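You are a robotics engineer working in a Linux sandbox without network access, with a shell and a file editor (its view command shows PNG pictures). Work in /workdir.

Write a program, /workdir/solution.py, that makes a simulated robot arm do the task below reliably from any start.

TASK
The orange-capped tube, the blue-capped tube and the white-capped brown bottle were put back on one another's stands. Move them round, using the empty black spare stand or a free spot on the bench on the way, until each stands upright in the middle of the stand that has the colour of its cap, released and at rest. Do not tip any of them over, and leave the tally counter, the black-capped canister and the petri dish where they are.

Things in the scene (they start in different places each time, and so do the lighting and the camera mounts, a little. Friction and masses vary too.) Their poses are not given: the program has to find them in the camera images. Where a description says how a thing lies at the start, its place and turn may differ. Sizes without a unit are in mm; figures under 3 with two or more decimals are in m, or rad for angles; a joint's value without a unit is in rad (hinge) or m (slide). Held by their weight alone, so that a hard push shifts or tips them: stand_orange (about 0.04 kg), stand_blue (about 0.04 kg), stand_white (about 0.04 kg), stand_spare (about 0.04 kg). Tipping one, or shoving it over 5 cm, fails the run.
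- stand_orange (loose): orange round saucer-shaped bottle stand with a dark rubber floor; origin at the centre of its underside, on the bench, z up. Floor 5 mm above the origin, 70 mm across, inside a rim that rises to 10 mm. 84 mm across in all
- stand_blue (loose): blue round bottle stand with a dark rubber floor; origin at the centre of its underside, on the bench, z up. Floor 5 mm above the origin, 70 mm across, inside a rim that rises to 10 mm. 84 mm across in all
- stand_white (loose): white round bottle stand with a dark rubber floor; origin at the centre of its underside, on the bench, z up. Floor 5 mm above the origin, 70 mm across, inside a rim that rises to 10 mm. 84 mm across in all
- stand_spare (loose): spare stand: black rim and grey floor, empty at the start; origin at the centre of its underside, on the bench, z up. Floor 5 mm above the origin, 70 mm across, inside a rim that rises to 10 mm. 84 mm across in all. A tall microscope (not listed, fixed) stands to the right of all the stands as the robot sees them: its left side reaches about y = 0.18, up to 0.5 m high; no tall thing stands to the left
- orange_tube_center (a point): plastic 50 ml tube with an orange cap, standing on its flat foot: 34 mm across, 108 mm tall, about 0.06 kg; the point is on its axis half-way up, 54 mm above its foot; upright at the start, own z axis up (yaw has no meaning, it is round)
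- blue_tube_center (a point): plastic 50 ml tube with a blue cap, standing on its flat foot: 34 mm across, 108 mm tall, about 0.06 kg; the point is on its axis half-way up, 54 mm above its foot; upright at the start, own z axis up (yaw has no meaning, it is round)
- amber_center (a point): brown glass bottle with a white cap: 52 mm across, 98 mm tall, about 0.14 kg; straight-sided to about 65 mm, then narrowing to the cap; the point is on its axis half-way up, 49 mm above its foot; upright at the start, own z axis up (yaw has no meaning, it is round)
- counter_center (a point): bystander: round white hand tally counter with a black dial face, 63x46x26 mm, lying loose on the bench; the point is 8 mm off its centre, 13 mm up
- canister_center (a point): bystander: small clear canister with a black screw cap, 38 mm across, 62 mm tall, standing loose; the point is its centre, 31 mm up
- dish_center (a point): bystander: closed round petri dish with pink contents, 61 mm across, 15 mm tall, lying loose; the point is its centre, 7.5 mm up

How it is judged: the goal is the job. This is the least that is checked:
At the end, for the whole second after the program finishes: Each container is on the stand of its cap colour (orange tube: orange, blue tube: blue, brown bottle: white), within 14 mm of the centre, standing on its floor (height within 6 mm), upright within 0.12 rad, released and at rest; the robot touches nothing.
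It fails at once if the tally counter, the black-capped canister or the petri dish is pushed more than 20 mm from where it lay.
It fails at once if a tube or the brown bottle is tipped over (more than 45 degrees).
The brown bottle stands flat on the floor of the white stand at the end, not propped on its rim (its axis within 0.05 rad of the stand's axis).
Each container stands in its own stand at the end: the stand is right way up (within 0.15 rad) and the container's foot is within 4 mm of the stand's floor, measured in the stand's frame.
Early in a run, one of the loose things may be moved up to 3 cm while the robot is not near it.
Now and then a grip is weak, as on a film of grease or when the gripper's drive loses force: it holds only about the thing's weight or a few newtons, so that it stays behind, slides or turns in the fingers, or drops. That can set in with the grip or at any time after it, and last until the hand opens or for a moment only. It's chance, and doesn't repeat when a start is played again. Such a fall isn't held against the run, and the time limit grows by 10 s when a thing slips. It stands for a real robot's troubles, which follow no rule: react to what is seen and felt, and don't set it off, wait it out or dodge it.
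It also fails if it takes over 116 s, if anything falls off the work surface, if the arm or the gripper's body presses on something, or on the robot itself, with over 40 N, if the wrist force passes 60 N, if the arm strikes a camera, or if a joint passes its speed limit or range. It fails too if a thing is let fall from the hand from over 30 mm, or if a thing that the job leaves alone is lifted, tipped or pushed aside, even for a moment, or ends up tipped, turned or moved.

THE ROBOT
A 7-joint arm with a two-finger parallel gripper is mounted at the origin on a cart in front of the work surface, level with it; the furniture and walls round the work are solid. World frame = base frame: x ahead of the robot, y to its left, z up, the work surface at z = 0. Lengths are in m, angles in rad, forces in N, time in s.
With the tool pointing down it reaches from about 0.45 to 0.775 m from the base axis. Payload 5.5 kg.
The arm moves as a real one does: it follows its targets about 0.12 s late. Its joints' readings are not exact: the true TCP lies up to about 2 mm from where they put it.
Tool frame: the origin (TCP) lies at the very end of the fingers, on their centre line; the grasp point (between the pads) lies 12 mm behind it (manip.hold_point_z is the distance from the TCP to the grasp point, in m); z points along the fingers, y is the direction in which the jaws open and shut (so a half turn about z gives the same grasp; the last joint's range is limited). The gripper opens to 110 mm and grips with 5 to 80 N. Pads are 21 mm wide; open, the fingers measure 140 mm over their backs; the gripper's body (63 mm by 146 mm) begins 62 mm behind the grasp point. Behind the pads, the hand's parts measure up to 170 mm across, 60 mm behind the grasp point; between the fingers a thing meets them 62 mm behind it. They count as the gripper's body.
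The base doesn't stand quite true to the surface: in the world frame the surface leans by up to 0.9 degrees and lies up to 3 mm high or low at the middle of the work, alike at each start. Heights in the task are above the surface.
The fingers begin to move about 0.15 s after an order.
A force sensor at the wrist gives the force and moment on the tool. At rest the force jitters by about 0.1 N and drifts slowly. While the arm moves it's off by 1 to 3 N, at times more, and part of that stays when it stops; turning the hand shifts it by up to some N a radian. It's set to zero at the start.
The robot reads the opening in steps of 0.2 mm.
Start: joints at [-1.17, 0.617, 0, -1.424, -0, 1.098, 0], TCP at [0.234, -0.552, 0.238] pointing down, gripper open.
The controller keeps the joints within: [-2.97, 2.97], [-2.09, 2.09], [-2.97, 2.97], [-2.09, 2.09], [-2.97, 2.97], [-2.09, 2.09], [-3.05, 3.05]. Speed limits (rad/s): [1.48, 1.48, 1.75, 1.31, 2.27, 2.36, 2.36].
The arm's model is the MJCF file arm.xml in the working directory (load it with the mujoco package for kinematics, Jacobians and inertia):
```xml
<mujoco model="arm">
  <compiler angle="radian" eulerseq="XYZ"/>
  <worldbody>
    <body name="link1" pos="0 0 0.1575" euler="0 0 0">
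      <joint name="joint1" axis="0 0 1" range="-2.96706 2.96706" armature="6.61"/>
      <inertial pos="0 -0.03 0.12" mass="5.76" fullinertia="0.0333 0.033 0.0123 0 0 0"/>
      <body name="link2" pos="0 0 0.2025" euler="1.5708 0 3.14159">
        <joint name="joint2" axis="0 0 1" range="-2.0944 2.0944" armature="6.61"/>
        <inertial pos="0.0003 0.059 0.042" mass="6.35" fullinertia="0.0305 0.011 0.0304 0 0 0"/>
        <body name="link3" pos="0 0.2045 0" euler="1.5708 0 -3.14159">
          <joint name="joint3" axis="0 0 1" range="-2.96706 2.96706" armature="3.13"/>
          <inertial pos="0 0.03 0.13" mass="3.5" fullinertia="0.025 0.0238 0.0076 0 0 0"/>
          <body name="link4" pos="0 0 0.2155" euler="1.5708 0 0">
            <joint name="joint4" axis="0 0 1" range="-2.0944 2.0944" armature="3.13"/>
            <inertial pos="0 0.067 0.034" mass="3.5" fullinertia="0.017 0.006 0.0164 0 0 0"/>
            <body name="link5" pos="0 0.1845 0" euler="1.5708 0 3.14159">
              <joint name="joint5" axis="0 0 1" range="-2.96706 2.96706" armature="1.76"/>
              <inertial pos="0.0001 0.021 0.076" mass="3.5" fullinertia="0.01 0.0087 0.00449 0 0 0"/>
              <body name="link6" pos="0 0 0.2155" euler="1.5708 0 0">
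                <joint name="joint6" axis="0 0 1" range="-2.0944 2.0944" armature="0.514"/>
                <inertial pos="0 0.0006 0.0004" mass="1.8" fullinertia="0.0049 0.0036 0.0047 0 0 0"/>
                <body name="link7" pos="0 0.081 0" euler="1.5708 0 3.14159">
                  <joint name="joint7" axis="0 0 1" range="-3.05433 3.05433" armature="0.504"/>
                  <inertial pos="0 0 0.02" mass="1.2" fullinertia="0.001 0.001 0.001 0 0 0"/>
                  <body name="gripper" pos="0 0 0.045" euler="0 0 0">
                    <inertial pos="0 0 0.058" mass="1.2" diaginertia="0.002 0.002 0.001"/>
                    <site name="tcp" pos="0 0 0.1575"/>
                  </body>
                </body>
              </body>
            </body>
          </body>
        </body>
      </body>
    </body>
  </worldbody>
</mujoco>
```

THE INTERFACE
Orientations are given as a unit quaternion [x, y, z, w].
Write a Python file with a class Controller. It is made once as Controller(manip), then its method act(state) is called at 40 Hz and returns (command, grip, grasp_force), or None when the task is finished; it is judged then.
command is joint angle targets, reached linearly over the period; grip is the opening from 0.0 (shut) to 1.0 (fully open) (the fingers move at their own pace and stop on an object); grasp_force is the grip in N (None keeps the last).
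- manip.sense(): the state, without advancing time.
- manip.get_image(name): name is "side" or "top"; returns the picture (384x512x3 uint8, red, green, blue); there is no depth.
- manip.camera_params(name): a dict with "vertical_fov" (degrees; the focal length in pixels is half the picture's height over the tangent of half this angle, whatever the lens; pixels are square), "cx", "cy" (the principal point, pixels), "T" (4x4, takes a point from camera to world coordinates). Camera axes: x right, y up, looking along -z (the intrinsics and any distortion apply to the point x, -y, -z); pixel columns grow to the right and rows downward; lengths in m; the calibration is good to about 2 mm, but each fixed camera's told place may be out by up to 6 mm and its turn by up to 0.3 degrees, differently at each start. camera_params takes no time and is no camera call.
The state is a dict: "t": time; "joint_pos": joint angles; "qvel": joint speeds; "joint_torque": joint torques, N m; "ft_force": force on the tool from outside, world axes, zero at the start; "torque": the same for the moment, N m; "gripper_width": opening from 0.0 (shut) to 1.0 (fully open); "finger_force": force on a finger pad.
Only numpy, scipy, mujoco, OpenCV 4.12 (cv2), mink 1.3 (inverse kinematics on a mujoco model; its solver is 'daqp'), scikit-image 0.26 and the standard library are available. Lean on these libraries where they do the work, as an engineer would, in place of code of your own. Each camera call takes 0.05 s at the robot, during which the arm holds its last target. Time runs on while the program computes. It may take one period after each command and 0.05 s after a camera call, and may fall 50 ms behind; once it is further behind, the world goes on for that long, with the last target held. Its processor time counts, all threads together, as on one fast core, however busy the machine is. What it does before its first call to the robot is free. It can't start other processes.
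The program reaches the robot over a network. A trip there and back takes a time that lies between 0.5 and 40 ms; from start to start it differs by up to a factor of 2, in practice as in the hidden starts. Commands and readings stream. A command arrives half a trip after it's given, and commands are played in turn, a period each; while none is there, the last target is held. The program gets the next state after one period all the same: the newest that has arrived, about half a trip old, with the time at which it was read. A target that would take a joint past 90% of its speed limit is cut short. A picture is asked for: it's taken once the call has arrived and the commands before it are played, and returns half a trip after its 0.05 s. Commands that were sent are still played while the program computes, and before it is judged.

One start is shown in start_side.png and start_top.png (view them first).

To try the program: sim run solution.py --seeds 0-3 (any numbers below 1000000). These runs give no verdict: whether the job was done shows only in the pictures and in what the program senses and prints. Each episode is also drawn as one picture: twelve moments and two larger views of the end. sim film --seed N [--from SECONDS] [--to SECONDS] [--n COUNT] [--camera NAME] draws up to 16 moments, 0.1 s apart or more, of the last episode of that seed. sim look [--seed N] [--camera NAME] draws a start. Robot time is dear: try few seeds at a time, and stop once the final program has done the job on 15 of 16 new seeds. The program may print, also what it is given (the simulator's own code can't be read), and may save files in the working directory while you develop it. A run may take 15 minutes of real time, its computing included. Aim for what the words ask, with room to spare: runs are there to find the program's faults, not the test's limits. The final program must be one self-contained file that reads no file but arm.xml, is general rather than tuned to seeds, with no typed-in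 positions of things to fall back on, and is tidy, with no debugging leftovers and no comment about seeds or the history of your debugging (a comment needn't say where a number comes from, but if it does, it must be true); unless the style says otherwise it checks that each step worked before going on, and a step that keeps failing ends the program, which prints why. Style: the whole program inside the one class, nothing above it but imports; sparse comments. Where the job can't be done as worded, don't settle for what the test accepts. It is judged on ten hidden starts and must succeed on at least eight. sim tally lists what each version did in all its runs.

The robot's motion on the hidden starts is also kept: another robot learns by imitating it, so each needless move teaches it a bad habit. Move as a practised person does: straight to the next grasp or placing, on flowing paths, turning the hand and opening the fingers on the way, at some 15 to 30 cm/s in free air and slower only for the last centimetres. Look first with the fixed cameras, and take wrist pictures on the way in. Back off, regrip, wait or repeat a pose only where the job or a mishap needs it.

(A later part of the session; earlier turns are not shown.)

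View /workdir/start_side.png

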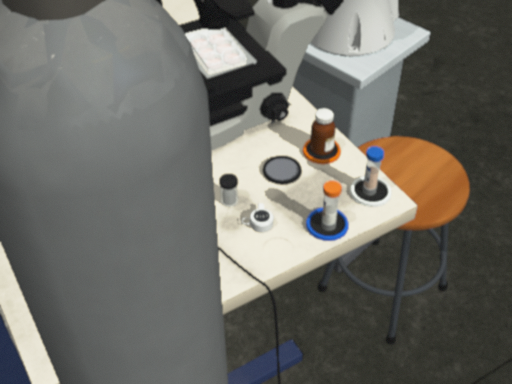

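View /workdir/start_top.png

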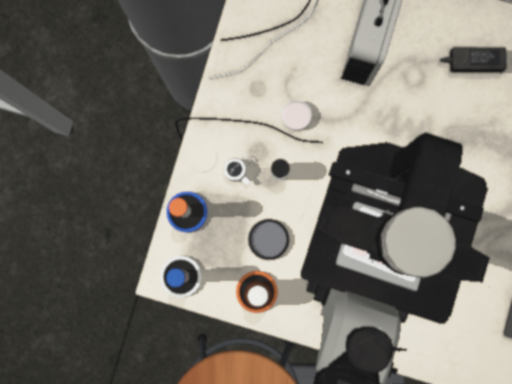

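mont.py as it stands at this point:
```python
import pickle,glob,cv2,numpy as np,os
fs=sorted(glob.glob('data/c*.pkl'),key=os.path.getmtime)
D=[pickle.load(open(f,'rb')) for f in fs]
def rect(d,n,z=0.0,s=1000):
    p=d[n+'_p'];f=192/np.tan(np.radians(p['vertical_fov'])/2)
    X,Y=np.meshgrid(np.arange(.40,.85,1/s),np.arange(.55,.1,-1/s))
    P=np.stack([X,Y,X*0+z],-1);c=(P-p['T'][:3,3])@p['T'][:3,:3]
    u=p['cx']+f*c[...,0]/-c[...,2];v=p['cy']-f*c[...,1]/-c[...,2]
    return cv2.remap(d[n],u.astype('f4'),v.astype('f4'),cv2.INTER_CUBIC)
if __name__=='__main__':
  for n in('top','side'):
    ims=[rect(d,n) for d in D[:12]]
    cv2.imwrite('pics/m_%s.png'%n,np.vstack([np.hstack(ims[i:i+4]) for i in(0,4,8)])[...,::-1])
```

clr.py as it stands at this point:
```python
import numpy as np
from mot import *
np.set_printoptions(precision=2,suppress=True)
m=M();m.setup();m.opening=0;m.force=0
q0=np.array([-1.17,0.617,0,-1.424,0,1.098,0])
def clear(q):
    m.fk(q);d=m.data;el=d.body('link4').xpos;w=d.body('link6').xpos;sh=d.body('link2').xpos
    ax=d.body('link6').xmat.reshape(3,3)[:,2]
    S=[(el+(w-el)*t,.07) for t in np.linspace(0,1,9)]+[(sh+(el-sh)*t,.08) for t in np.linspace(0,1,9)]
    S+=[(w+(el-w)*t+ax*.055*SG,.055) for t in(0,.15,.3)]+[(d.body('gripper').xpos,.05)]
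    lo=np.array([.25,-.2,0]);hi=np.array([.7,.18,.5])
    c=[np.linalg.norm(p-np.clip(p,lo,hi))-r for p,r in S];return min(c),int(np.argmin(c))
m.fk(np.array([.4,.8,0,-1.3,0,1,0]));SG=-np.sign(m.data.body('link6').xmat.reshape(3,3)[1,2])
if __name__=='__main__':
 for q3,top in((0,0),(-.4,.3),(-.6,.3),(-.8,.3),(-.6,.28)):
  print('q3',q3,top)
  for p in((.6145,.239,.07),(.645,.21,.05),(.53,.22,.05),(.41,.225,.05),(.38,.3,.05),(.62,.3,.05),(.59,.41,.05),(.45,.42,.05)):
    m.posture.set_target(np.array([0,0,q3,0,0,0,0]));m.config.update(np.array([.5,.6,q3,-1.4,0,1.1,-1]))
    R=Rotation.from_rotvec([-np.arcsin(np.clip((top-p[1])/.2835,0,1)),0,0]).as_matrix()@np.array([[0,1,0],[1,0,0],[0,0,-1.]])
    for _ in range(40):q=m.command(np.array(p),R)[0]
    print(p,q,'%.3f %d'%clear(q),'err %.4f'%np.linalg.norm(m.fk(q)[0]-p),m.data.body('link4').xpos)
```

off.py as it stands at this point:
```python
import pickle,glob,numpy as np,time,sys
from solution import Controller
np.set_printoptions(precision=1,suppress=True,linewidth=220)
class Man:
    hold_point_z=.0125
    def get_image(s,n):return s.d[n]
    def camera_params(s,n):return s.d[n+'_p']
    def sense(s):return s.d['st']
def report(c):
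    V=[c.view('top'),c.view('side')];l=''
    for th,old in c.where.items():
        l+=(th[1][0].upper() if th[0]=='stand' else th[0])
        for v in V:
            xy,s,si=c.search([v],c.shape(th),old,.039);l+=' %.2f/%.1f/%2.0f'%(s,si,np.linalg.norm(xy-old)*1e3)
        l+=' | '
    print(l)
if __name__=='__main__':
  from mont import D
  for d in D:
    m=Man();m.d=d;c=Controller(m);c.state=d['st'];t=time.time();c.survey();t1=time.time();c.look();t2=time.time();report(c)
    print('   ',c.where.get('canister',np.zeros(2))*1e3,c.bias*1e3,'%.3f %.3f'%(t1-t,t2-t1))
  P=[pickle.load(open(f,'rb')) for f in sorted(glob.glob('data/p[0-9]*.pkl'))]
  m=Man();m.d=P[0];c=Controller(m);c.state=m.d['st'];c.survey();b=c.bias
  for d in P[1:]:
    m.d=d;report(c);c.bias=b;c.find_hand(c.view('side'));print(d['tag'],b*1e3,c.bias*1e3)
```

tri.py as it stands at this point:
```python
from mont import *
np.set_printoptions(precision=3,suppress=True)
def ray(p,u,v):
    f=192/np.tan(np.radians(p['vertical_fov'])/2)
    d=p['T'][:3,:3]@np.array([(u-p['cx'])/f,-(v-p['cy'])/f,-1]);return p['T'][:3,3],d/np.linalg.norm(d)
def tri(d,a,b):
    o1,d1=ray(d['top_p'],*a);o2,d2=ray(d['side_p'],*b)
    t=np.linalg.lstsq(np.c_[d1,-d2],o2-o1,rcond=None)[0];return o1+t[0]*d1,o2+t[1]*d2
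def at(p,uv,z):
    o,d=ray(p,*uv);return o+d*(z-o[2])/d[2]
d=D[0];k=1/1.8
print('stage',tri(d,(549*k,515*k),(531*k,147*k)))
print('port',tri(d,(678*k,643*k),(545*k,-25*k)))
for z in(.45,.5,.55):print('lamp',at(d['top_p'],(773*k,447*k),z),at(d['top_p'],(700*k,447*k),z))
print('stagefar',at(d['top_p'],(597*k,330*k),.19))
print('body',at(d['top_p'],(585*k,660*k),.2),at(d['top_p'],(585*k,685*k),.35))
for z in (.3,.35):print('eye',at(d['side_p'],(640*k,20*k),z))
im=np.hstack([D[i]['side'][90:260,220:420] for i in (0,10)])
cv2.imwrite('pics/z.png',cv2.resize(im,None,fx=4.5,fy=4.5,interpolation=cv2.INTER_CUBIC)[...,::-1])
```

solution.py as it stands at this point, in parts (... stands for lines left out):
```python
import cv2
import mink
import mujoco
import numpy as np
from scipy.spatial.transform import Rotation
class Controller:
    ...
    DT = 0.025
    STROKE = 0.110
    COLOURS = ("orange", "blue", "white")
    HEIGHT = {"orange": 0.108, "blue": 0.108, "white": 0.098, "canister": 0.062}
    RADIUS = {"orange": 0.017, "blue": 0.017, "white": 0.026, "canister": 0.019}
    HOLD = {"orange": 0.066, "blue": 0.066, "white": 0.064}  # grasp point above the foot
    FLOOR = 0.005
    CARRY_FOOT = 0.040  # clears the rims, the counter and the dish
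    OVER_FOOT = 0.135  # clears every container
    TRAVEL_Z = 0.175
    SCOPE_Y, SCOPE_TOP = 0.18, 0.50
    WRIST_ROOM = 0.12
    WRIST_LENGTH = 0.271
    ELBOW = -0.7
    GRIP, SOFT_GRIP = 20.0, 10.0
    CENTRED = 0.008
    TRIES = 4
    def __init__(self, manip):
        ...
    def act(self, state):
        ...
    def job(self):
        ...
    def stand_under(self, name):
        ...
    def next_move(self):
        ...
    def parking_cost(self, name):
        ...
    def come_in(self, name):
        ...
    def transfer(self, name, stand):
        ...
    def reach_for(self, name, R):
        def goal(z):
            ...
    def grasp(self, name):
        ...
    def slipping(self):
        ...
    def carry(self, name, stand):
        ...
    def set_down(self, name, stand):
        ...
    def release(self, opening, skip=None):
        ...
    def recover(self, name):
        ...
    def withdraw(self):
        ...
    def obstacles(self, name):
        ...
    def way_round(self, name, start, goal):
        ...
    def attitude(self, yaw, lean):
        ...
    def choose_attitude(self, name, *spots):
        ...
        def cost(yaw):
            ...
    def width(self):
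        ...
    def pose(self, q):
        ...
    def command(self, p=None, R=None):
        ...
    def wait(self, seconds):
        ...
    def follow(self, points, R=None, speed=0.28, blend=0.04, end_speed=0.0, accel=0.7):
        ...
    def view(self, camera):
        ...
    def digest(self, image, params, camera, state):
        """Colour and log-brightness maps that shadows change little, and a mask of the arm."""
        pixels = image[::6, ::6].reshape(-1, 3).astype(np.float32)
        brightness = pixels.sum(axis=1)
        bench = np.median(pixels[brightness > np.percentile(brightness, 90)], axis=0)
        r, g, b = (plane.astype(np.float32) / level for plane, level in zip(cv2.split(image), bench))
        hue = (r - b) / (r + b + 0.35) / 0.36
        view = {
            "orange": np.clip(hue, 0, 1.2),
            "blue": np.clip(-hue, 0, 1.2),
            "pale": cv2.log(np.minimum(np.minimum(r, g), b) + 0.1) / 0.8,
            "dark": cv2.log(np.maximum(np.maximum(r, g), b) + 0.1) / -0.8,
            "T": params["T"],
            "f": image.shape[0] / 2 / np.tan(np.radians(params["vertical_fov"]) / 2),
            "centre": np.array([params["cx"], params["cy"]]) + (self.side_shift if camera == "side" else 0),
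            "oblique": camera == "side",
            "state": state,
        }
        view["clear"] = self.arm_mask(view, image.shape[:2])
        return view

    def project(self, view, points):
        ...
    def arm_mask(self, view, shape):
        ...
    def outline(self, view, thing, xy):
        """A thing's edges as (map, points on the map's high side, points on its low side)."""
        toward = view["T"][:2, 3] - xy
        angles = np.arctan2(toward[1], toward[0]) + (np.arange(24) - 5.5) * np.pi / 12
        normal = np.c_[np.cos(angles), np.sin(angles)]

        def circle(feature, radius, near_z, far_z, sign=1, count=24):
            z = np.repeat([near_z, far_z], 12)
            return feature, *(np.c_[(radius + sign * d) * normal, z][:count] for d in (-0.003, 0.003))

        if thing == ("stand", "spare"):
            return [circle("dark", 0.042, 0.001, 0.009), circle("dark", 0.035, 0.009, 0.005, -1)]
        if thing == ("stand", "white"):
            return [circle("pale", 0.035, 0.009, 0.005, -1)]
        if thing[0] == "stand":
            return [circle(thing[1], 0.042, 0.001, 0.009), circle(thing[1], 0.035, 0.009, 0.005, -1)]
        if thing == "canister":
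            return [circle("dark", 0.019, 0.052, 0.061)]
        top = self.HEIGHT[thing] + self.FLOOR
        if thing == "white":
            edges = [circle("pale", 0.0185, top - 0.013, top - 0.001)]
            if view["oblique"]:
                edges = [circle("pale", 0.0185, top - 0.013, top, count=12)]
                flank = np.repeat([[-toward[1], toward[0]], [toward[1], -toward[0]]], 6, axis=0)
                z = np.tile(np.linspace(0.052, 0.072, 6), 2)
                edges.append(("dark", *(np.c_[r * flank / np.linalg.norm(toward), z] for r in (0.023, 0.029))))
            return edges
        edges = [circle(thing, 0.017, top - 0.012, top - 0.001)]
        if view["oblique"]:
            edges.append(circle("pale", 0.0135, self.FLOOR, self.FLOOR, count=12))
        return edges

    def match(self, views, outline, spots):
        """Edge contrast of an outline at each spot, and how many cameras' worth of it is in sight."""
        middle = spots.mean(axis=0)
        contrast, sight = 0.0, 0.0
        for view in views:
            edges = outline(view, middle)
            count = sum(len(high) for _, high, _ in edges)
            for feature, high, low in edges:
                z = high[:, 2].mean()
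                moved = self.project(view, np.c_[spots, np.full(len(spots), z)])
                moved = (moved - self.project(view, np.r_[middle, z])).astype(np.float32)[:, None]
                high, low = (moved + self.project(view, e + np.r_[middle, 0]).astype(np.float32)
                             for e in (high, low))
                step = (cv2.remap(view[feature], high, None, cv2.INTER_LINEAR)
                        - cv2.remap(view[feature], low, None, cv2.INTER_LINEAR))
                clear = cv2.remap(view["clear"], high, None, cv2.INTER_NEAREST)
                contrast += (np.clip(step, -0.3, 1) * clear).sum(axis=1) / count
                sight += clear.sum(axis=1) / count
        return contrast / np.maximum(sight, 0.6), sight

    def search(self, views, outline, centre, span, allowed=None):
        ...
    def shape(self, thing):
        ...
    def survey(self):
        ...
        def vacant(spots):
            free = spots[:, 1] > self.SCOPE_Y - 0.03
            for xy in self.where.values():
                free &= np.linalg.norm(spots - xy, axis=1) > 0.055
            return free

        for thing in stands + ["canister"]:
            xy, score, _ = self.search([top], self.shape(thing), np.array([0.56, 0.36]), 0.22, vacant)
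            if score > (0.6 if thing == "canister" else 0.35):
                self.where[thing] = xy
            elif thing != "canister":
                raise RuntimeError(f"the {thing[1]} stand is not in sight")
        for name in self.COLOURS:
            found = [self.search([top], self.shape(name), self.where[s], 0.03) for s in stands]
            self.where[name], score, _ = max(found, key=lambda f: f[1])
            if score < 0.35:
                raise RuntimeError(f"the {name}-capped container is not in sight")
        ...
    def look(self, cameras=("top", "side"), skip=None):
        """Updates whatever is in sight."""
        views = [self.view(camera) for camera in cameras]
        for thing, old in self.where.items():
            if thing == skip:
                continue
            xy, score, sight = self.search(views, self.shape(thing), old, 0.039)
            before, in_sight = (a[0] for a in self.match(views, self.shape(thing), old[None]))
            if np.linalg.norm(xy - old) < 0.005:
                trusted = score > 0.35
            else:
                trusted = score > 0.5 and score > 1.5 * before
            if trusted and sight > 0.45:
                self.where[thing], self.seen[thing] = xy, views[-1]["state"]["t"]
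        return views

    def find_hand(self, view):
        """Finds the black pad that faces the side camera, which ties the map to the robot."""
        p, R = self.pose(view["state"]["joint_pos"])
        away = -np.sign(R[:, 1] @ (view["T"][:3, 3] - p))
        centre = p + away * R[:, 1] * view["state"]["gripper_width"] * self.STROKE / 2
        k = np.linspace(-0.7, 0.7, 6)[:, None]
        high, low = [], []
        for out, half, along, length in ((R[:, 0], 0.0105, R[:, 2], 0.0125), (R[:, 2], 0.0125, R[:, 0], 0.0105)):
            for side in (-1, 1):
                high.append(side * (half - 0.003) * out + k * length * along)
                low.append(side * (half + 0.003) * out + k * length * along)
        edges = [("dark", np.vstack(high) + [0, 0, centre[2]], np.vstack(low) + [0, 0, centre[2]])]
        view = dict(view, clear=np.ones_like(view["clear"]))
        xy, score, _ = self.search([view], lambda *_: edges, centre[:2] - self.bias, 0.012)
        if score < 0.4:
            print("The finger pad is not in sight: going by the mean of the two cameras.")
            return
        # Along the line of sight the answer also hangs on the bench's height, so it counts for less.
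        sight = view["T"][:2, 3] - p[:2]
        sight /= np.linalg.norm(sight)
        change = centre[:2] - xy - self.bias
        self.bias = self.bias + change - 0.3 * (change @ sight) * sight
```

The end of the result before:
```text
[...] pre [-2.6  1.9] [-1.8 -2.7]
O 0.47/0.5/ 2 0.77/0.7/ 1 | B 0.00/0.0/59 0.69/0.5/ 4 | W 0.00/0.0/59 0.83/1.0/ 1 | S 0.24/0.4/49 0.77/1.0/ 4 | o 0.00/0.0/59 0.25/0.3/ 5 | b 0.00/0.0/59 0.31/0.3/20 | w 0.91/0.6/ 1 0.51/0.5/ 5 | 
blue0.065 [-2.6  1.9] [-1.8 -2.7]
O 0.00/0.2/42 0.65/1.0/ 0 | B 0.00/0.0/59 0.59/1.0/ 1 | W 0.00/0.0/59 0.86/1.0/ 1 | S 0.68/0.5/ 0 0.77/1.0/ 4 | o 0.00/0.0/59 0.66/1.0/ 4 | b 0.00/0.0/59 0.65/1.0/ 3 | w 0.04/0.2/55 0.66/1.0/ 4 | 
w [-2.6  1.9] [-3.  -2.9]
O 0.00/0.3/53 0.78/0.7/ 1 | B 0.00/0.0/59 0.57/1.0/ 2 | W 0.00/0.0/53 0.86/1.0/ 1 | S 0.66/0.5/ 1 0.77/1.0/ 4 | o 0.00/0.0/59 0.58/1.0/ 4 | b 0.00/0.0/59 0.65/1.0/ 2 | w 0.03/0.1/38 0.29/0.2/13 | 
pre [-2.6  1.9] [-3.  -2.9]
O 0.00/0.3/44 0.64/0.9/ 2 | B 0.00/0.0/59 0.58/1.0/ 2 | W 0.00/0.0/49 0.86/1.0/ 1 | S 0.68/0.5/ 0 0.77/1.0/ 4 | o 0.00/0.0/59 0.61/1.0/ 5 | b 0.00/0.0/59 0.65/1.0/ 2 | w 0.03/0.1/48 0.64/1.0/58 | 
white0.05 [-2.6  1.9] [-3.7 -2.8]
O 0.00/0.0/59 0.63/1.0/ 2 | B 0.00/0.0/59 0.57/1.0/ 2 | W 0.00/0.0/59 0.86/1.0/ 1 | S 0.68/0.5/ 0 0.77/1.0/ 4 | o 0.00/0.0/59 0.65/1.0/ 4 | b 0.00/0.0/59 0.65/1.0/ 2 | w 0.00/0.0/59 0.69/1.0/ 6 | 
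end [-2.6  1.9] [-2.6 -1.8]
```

```bash
cd /workdir; python - <<'E'
s=open('solution.py').read()
s=s.replace("np.clip(step, -0.3, 1) * clear","np.tanh(np.maximum(step, -0.3)) * clear")
open('solution.py','w').write(s)
E
cat > off2.py <<'E'
from off import *
from mont import D
import cv2
A={}
for d in D:
    m=Man();m.d=d;c=Controller(m);c.state=d['st'];c.survey();v=c.view('side');t=c.view('top')
    for th,old in c.where.items():
        xy,s,_=c.search([v],c.shape(th),old,.039);u=v['T'][:2,3]-old;u/=np.linalg.norm(u);e=(xy-old)*1e3
        A.setdefault(th,[]).append((e@u,e@[-u[1],u[0]],s*100,100*c.search([t],c.shape(th),old,.004)[1]))
for k,a in A.items():print(k,np.median(a,0),np.min(a,0),np.max(a,0))
P=[pickle.load(open(f,'rb')) for f in sorted(glob.glob('data/p[0-9]*.pkl'))]
m=Man();m.d=P[0];c=Controller(m);c.state=m.d['st'];c.survey();ims=[]
for i in(1,5,8):
    m.d=P[i];row=[]
    for n in('top','side'):
        v=c.view(n);im=m.d[n].copy();cs=cv2.findContours((1-v['clear']).astype('u1'),cv2.RETR_LIST,1)[0];cv2.drawContours(im,cs,-1,(0,255,0));row.append(im)
    ims.append(np.vstack(row))
cv2.imwrite('pics/z.png',np.hstack(ims)[...,::-1])
E
python off2.py
```

View /workdir/pics/z.png

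```text
('stand', 'orange') [-1.1  0.  48.4 52.9] [-2.7 -0.9 36.  49.5] [ 1.2  1.  53.1 57.7]
('stand', 'blue') [ 0.6  0.  50.4 58.3] [-2.1 -0.9 40.1 55.1] [ 1.7  1.  55.9 63. ]
('stand', 'white') [-1.1 -0.1 66.5 79.8] [-3.3 -0.7 45.5 71.2] [ 0.   0.5 73.7 81.9]
('stand', 'spare') [ 2.6  0.1 57.1 65.9] [ 0.6 -1.4 37.4 54.3] [ 4.8  0.8 67.6 70.3]
orange [ 1.5 -0.2 40.3 65.4] [-10.4  -2.3  31.2  59.1] [ 3.3  0.6 64.4 70.1]
blue [ 1.7 -0.3 48.1 72.3] [ 0.  -1.3 34.1 65.2] [ 3.2  0.6 64.3 73.6]
white [ 2.2 -0.2 56.8 88. ] [ 1.1 -1.6 41.2 78.4] [ 4.8  1.  71.2 89.6]
canister [-0.  -0.3 65.7 71.3] [-2.7 -1.1 55.  60.8] [ 3.2  1.  71.2 75.2]
```

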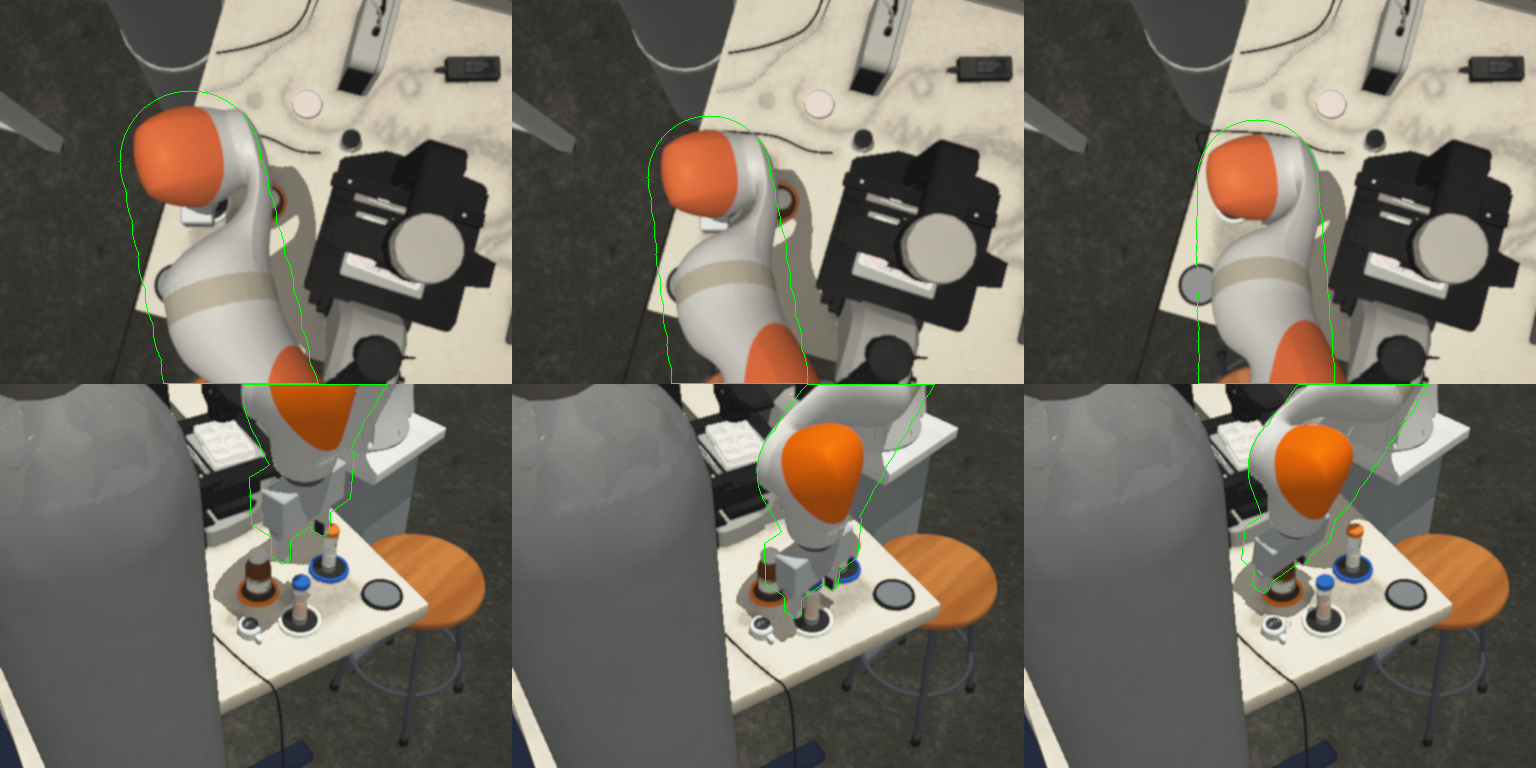

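```bash
cd /workdir; cat > off3.py <<'E'
from off import *
from mont import D
import cv2
ims=[]
for i,th in((1,'orange'),(4,'orange'),(14,'orange'),(0,'orange'),(0,'blue'),(0,'white')):
    d=D[i];m=Man();m.d=d;c=Controller(m);c.state=d['st'];c.survey();v=c.view('side');xy=c.where[th]
    u=c.project(v,np.r_[xy,.055]).astype(int);x0,y0=u[0]-18,u[1]-35
    im=cv2.resize(d['side'][y0:y0+70,x0:x0+36],None,fx=8,fy=8,interpolation=cv2.INTER_CUBIC)
    h=cv2.resize((v['orange' if th!='blue' else th][y0:y0+70,x0:x0+36]*200).astype('u1'),None,fx=8,fy=8)
    for f,a,b in c.outline(v,th,xy):
        for P,col in((a,(0,255,0)),(b,(255,0,255))):
            for q in (c.project(v,P+np.r_[xy,0])-[x0,y0]+.5)*8:cv2.circle(im,q.astype(int).tolist(),2,col,-1)
    ims.append(np.vstack([im,np.dstack([h]*3)]))
cv2.imwrite('pics/z.png',np.hstack(ims)[...,::-1])
E
python off3.py
```

View /workdir/pics/z.png

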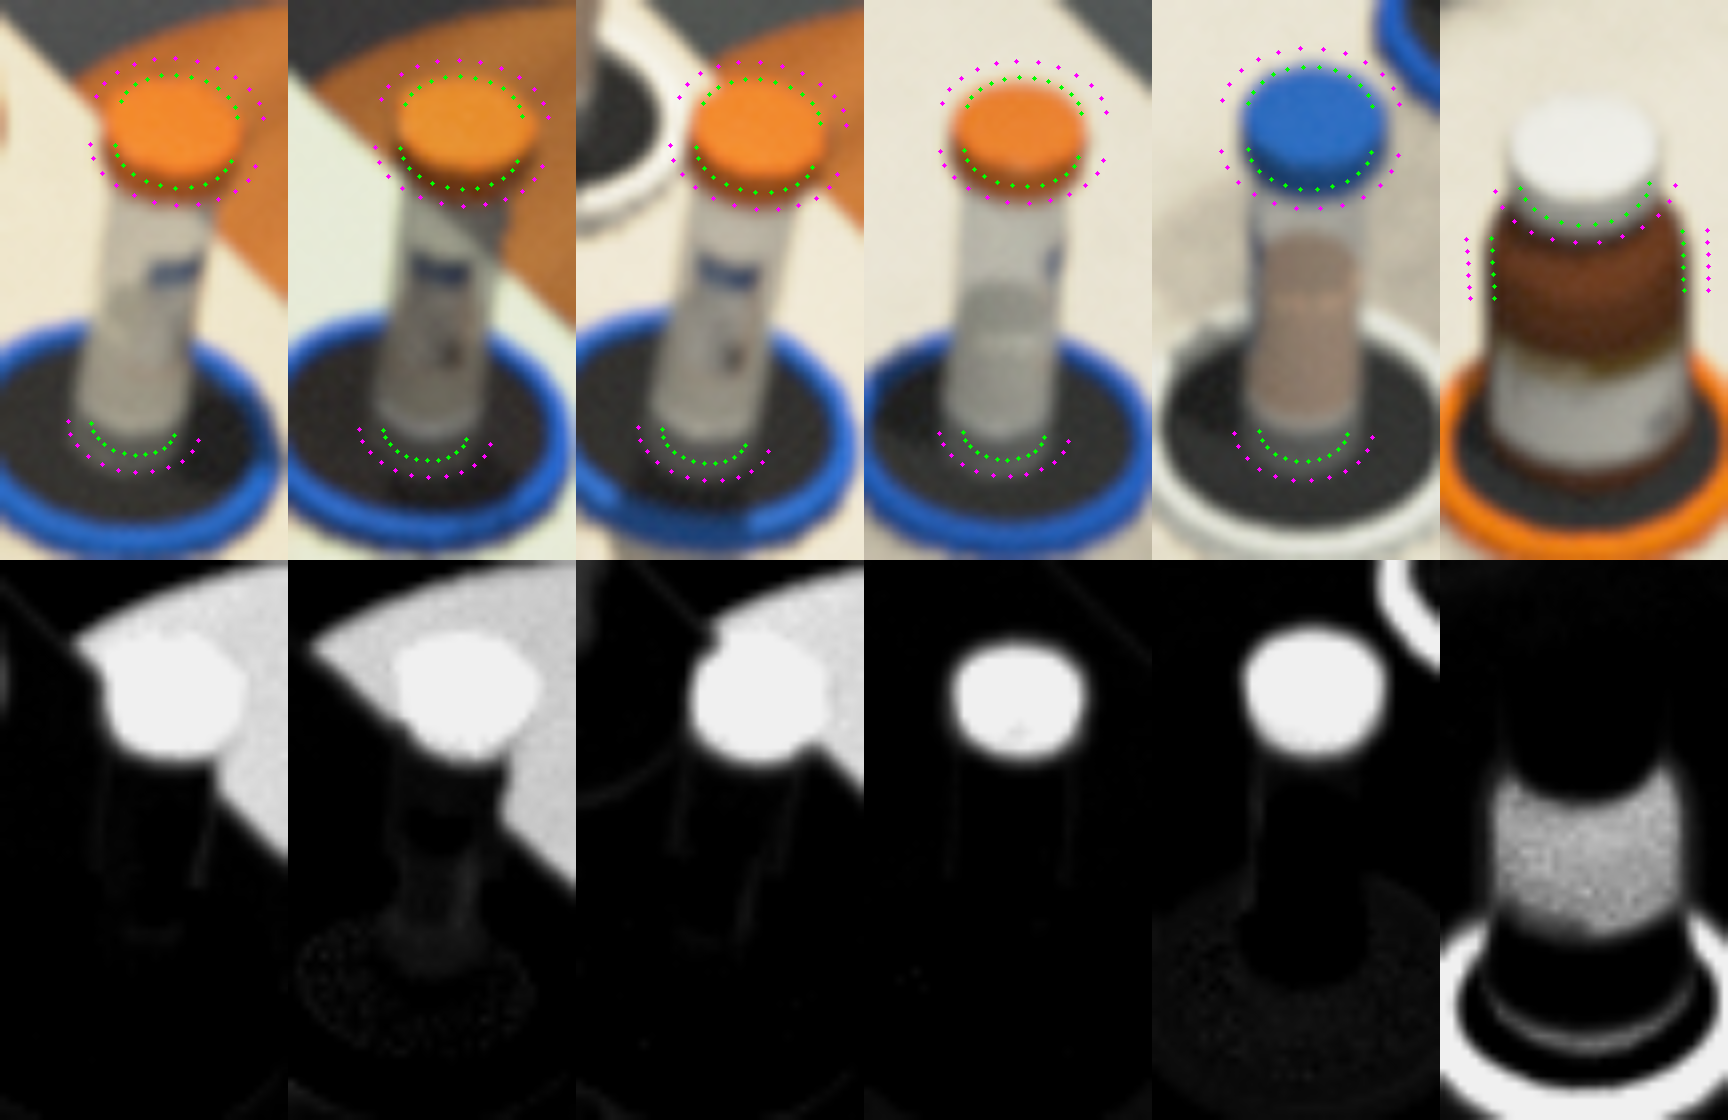

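```bash
cd /workdir; python - <<'E'
s=open('solution.py').read()
def rep(a,b):
    global s
    assert s.count(a)==1,a
    s=s.replace(a,b)
rep('''        edges = [circle(thing, 0.017, top - 0.012, top - 0.001)]
        if view["oblique"]:
            edges.append(circle("pale", 0.0135, self.FLOOR, self.FLOOR, count=12))
        return edges
''','''        edges = [circle(thing, 0.017, top - 0.013, top - 0.004)]
        if view["oblique"]:
            edges.append(circle(thing, 0.017, top - 0.013, top, count=12))
        return edges
''')
rep("np.clip(hue, 0, 1.2)","np.maximum(hue, 0)");rep("np.clip(-hue, 0, 1.2)","np.maximum(-hue, 0)")
rep('circle("pale", 0.0185, top - 0.013, top, count=12)','circle("pale", 0.0185, top - 0.015, top, count=12)')
rep('[circle("dark", 0.042, 0.001, 0.009), circle("dark", 0.035, 0.009, 0.005, -1)]','[circle("dark", 0.042, 0.0, 0.006), circle("dark", 0.035, 0.006, 0.003, -1)]')
rep('(0.6 if thing == "canister" else 0.35)','(0.52 if thing == "canister" else 0.3)')
rep('''            xy, score, sight = self.search(views, self.shape(thing), old, 0.039)
''','''            xy, score, sight = self.search(views, self.shape(thing), old, 0.039,
                                           lambda spots: np.linalg.norm(spots - old, axis=1) < 0.04)
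''')
rep('''            if np.linalg.norm(xy - old) < 0.005:
                trusted = score > 0.35
            else:
                trusted = score > 0.5 and score > 1.5 * before
            if trusted and sight > 0.45:
                self.where[thing], self.seen[thing] = xy, views[-1]["state"]["t"]
''','''            still = np.linalg.norm(xy - old) < 0.005 and score > 0.28 and sight > 0.45
            moved = (score > max(0.38, 1.4 * before) and sight > 0.6
                     and (in_sight > 0.45 or score > 0.5))
            if moved and not still:
                self.where[thing] = xy
            if moved or still:
                self.seen[thing] = views[-1]["state"]["t"]
''')
rep('if score < 0.4:\n            print("The finger','if score < 0.35:\n            print("The finger')
open('solution.py','w').write(s)
E
python off2.py; python off.py | tail -22
cat > devtail.py <<'E'

import pickle, time, os
Base=Controller
class Controller(Base):
    def __init__(s,m):
        super().__init__(m); s.fh=open('logs/%d.pkl'%time.time_ns(),'wb'); s.tag=''
        np.set_printoptions(precision=1,suppress=True,linewidth=200)
        print('log',s.fh.name)
    def put(s,*a): pickle.dump(a,s.fh); s.fh.flush()
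    def act(s,st):
        c=super().act(st); s.put('st',st,c,s.p.copy(),s.tag); return c
    def digest(s,im,p,cam,st):
        s.put('im',cam,im,p,st,dict(s.where),s.side_shift,s.bias,s.state); return super().digest(im,p,cam,st)
    def look(s,*a,**k):
        old=dict(s.where); v=super().look(*a,**k)
        ch={n:(s.where[n]-old[n])*1e3 for n in old if (s.where[n]!=old[n]).any()}
        if ch: print('t%.1f moved'%s.state['t'],ch)
        return v
    def find_hand(s,v):
        b=s.bias; super().find_hand(v); print('t%.1f bias'%s.state['t'],b*1e3,s.bias*1e3)
def wrap(n):
    f=getattr(Base,n)
    def g(s,*a,**k):
        o=s.tag; s.tag=n; s.f0=t0=s.state['t']; r=yield from f(s,*a,**k); s.tag=o
        if n=='grasp': print('t%.1f grasp'%t0,a[0],r,'w%.1f f%.1f'%(s.width()*1e3,s.state['finger_force']),s.p*1e3)
        if n=='carry' and not r: print('t%.1f carry failed after %.2f w%.1f f%.1f'%(s.state['t'],s.state['t']-t0,s.width()*1e3,s.state['finger_force']))
        if n=='set_down': print('   t%.1f down'%s.state['t'],a,s.p*1e3,'dz %.1f'%((s.p[2]-s.hang-s.FLOOR)*1e3))
        return r
    setattr(Controller,n,g)
for n in('come_in','reach_for','grasp','carry','set_down','recover','withdraw'): wrap(n)
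E
mkdir -p logs
cat > dry.py <<'E'
from off import *
from mont import D
import clr
for d in D:
    m=Man();m.d=d;c=Controller(m);st=dict(d['st']);c.look=lambda *a,**k:[None];c.find_hand=lambda v:None
    Q=[];P=[]
    while len(Q)<4000:
        o=c.act(st)
        if o is None:break
        w=o[1]*.11
        if w==0:
            n=min(c.COLOURS,key=lambda n:np.linalg.norm(c.where[n]+c.bias-c.p[:2])) if st['gripper_width']*.11>.06 else n;w=2*c.RADIUS[n]
        st=dict(st,t=st['t']+.025,joint_pos=o[0],gripper_width=w/.11,finger_force=20);c.seen=dict.fromkeys(c.seen,st['t']);Q.append(o[0]);P.append(c.p)
    Q=np.array(Q);P=np.array(P);k=np.argmax(P[:,1]>.15);k=k+np.argmax(P[k:,2]<.52)
    print('%.1f s'%st['t'],(100*abs(np.diff(Q,axis=0)).max(0)/.025/[1.48,1.48,1.75,1.31,2.27,2.36,2.36]).round(),abs(Q).max(0),P[k]*1e3,'%.3f %d'%min(clr.clear(q) for q in Q[k:]),c.first)
E
python dry.py | grep -v Done
```

```text
('stand', 'orange') [ 0.   0.  51.9 52.9] [-2.1 -1.4 36.  49.5] [ 2.1  1.  59.1 57.7]
('stand', 'blue') [ 0.6  0.2 50.8 58.3] [-2.1 -0.9 40.2 55.1] [ 2.3  0.8 58.7 63. ]
('stand', 'white') [-1.1  0.  66.5 79.8] [-2.7 -0.6 45.5 71.2] [ 0.4  0.7 73.8 81.9]
('stand', 'spare') [ 0.6  0.  62.5 66.2] [-1.5 -1.6 40.3 54.8] [ 2.1  0.3 72.2 70.9]
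orange [-1.1 -0.3 52.2 65.2] [-4.2 -1.9 42.9 58.9] [ 0.6  0.9 76.8 69.9]
blue [-1.6 -0.1 63.8 72.1] [-4.4 -0.9 40.8 65.1] [ 0.   1.  75.2 73.5]
white [ 0.6 -0.2 55.5 88. ] [-0.6 -1.9 40.  78.4] [ 3.1  1.3 69.1 89.6]
canister [ 0.  -0.3 65.4 71.3] [-2.7 -1.6 55.  60.8] [ 3.2  1.  71.1 75.2]
O 0.54/1.0/ 0 0.52/1.0/ 2 | B 0.61/1.0/ 1 0.52/1.0/ 2 | W 0.81/1.0/ 0 0.66/1.0/ 1 | S 0.61/1.0/ 0 0.69/1.0/ 2 | c 0.71/1.0/ 0 0.65/1.0/ 2 | o 0.68/1.0/ 0 0.54/1.0/ 1 | b 0.71/1.0/ 1 0.66/1.0/ 0 | w 0.89/1.0/ 0 0.56/1.0/ 0 | 
    [627.3 201.5] [ 4.3 -4.5] 0.136 0.025
O 0.34/0.4/ 2 0.54/1.0/ 0 | B 0.00/0.0/59 0.52/1.0/ 2 | W 0.00/0.0/59 0.68/1.0/ 2 | S 0.20/0.4/48 0.70/1.0/ 1 | o 0.00/0.0/59 0.67/0.7/ 2 | b 0.00/0.0/59 0.66/1.0/ 1 | w 0.50/0.4/ 2 0.63/1.0/ 1 | 
z0.2 [-2.6  1.9] [-2.1 -1.4]
O 0.39/0.5/ 2 0.55/0.9/ 1 | B 0.00/0.0/59 0.56/0.8/ 2 | W 0.00/0.0/59 0.67/1.0/ 2 | S 0.19/0.4/50 0.70/1.0/ 1 | o 0.00/0.0/59 0.03/0.6/29 | b 0.00/0.0/59 0.62/1.0/ 1 | w 0.67/0.6/ 2 0.62/0.8/ 1 | 
z0.135 [-2.6  1.9] [-2.1 -1.4]
O 0.41/0.5/ 2 0.65/0.6/ 2 | B 0.00/0.1/53 0.53/0.4/ 4 | W 0.00/0.0/59 0.67/0.9/ 2 | S 0.19/0.4/50 0.70/1.0/ 1 | o 0.00/0.0/59 0.01/0.4/31 | b 0.00/0.0/59 0.51/0.4/ 1 | w 0.72/0.6/ 1 0.42/0.4/ 2 | 
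pre [-2.6  1.9] [-2. -2.]
O 0.41/0.5/ 2 0.54/1.0/ 0 | B 0.00/0.0/59 0.61/0.6/ 4 | W 0.00/0.0/59 0.66/1.0/ 1 | S 0.20/0.4/50 0.69/1.0/ 1 | o 0.00/0.0/59 0.04/0.5/48 | b 0.00/0.0/59 0.29/0.3/23 | w 0.70/0.6/ 2 0.40/0.4/ 2 | 
blue0.085 [-2.6  1.9] [-0.8 -1.6]
O 0.41/0.5/ 2 0.65/0.6/ 2 | B 0.00/0.1/58 0.44/0.3/ 4 | W 0.00/0.0/59 0.67/0.8/ 2 | S 0.19/0.4/50 0.70/1.0/ 1 | o 0.00/0.0/59 0.01/0.4/37 | b 0.00/0.0/59 0.16/0.3/47 | w 0.68/0.7/ 1 0.46/0.4/ 2 | 
pre [-2.6  1.9] [-1.4 -1.5]
O 0.42/0.5/ 2 0.64/0.8/ 1 | B 0.00/0.0/59 0.58/0.5/ 3 | W 0.00/0.0/59 0.65/1.0/ 2 | S 0.19/0.4/50 0.70/1.0/ 1 | o 0.00/0.0/59 0.01/0.4/31 | b 0.00/0.0/59 0.17/0.7/47 | w 0.71/0.6/ 1 0.42/0.5/ 2 | 
blue0.065 [-2.6  1.9] [-1.4 -1.5]
O 0.00/0.2/42 0.54/1.0/ 0 | B 0.00/0.0/59 0.52/1.0/ 2 | W 0.00/0.0/59 0.71/1.0/ 2 | S 0.55/0.5/ 1 0.70/1.0/ 1 | o 0.00/0.0/59 0.71/1.0/ 2 | b 0.00/0.0/59 0.70/1.0/ 1 | w 0.00/0.0/59 0.54/1.0/ 2 | 
w [-2.6  1.9] [-3.  -2.9]
O 0.00/0.3/53 0.64/0.7/ 1 | B 0.00/0.0/59 0.51/1.0/ 2 | W 0.00/0.0/53 0.71/1.0/ 2 | S 0.54/0.5/ 1 0.70/1.0/ 1 | o 0.00/0.0/59 0.66/1.0/ 2 | b 0.00/0.0/59 0.70/1.0/ 2 | w 0.03/0.1/40 0.24/0.2/12 | 
pre [-2.6  1.9] [-2.9 -3.6]
O 0.00/0.3/44 0.54/0.9/ 2 | B 0.00/0.0/59 0.52/1.0/ 2 | W 0.00/0.0/49 0.71/1.0/ 2 | S 0.55/0.5/ 1 0.70/1.0/ 1 | o 0.00/0.0/59 0.68/1.0/ 2 | b 0.00/0.0/59 0.70/1.0/ 2 | w 0.03/0.2/45 0.54/1.0/55 | 
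white0.05 [-2.6  1.9] [-3.  -2.9]
O 0.00/0.0/59 0.55/1.0/ 2 | B 0.00/0.0/59 0.50/1.0/ 2 | W 0.00/0.0/59 0.71/1.0/ 2 | S 0.55/0.5/ 1 0.70/1.0/ 1 | o 0.00/0.0/59 0.71/1.0/ 2 | b 0.00/0.0/59 0.70/1.0/ 2 | w 0.00/0.0/59 0.56/1.0/ 4 | 
end [-2.6  1.9] [-2.  -1.9]
29.4 s [116.  44.  37.  95.  26.  25.  50.] [1.18 1.3  0.7  1.65 0.79 1.76 1.98] [438.91 270.74 519.96] -0.024 15 blue
29.4 s [116.  41.  37.  73.  31.  23.  51.] [1.23 1.21 0.7  1.83 0.75 1.76 2.13] [402.67 284.49 518.66] -0.010 20 orange
30.0 s [116.  41.  37.  96.  33.  25.  51.] [1.2  1.28 0.7  1.82 0.83 1.76 2.07] [404.5  288.36 518.48] -0.046 15 orange
28.9 s [116.  43.  37.  92.  34.  24.  51.] [1.23 1.26 0.7  1.86 0.8  1.76 2.06] [404.24 283.52 518.72] -0.007 20 orange
29.5 s [116.  42.  37.  78.  20.  23.  50.] [1.21 1.3  0.7  1.6  0.75 1.76 2.06] [434.72 287.42 516.61] -0.013 15 white
29.3 s [116.  49.  37.  72.  30.  25.  51.] [1.22 1.26 0.7  1.61 0.79 1.76 2.07] [401.17 279.81 516.16] -0.031 15 orange
29.3 s [116.  40.  37.  74.  36.  23.  50.] [1.17 1.21 0.7  1.82 0.83 1.76 2.06] [405.02 286.47 517.31] -0.020 15 white
28.8 s [116.  41.  37.  72.  33.  23.  51.] [1.22 1.2  0.7  1.81 0.83 1.76 2.06] [406.93 288.73 516.59] -0.010 20 white
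28.3 s [116.  41.  37.  83.  33.  23.  51.] [1.2  1.18 0.7  1.84 0.8  1.76 1.97] [420.55 261.65 518.07] -0.006 20 orange
30.1 s [116.  47.  37.  90.  28.  26.  51.] [1.2  1.31 0.7  1.82 0.77 1.76 2.06] [430.81 284.73 518.61] -0.016 20 blue
29.0 s [116.  41.  37. 100.  26.  28.  51.] [1.17 1.29 0.7  1.81 0.76 1.76 2.05] [410.4  269.12 517.3 ] 0.001 20 orange
28.9 s [116.  41.  37.  93.  33.  24.  51.] [1.23 1.25 0.7  1.86 0.78 1.76 2.05] [404.77 282.31 518.94] -0.006 20 white
28.6 s [116.  39.  37.  66.  42.  23.  50.] [1.19 1.2  0.7  1.81 0.83 1.76 2.08] [406.49 286.09 517.23] -0.019 20 orange
30.8 s [116.  39.  37.  69.  42.  23.  51.] [1.19 1.24 0.7  1.82 0.83 1.76 2.12] [414.11 287.03 517.5 ] -0.039 15 blue
28.7 s [116.  39.  37.  94.  31.  24.  51.] [1.19 1.25 0.7  1.81 0.79 1.76 2.05] [408.69 287.95 516.55] -0.004 20 orange
```

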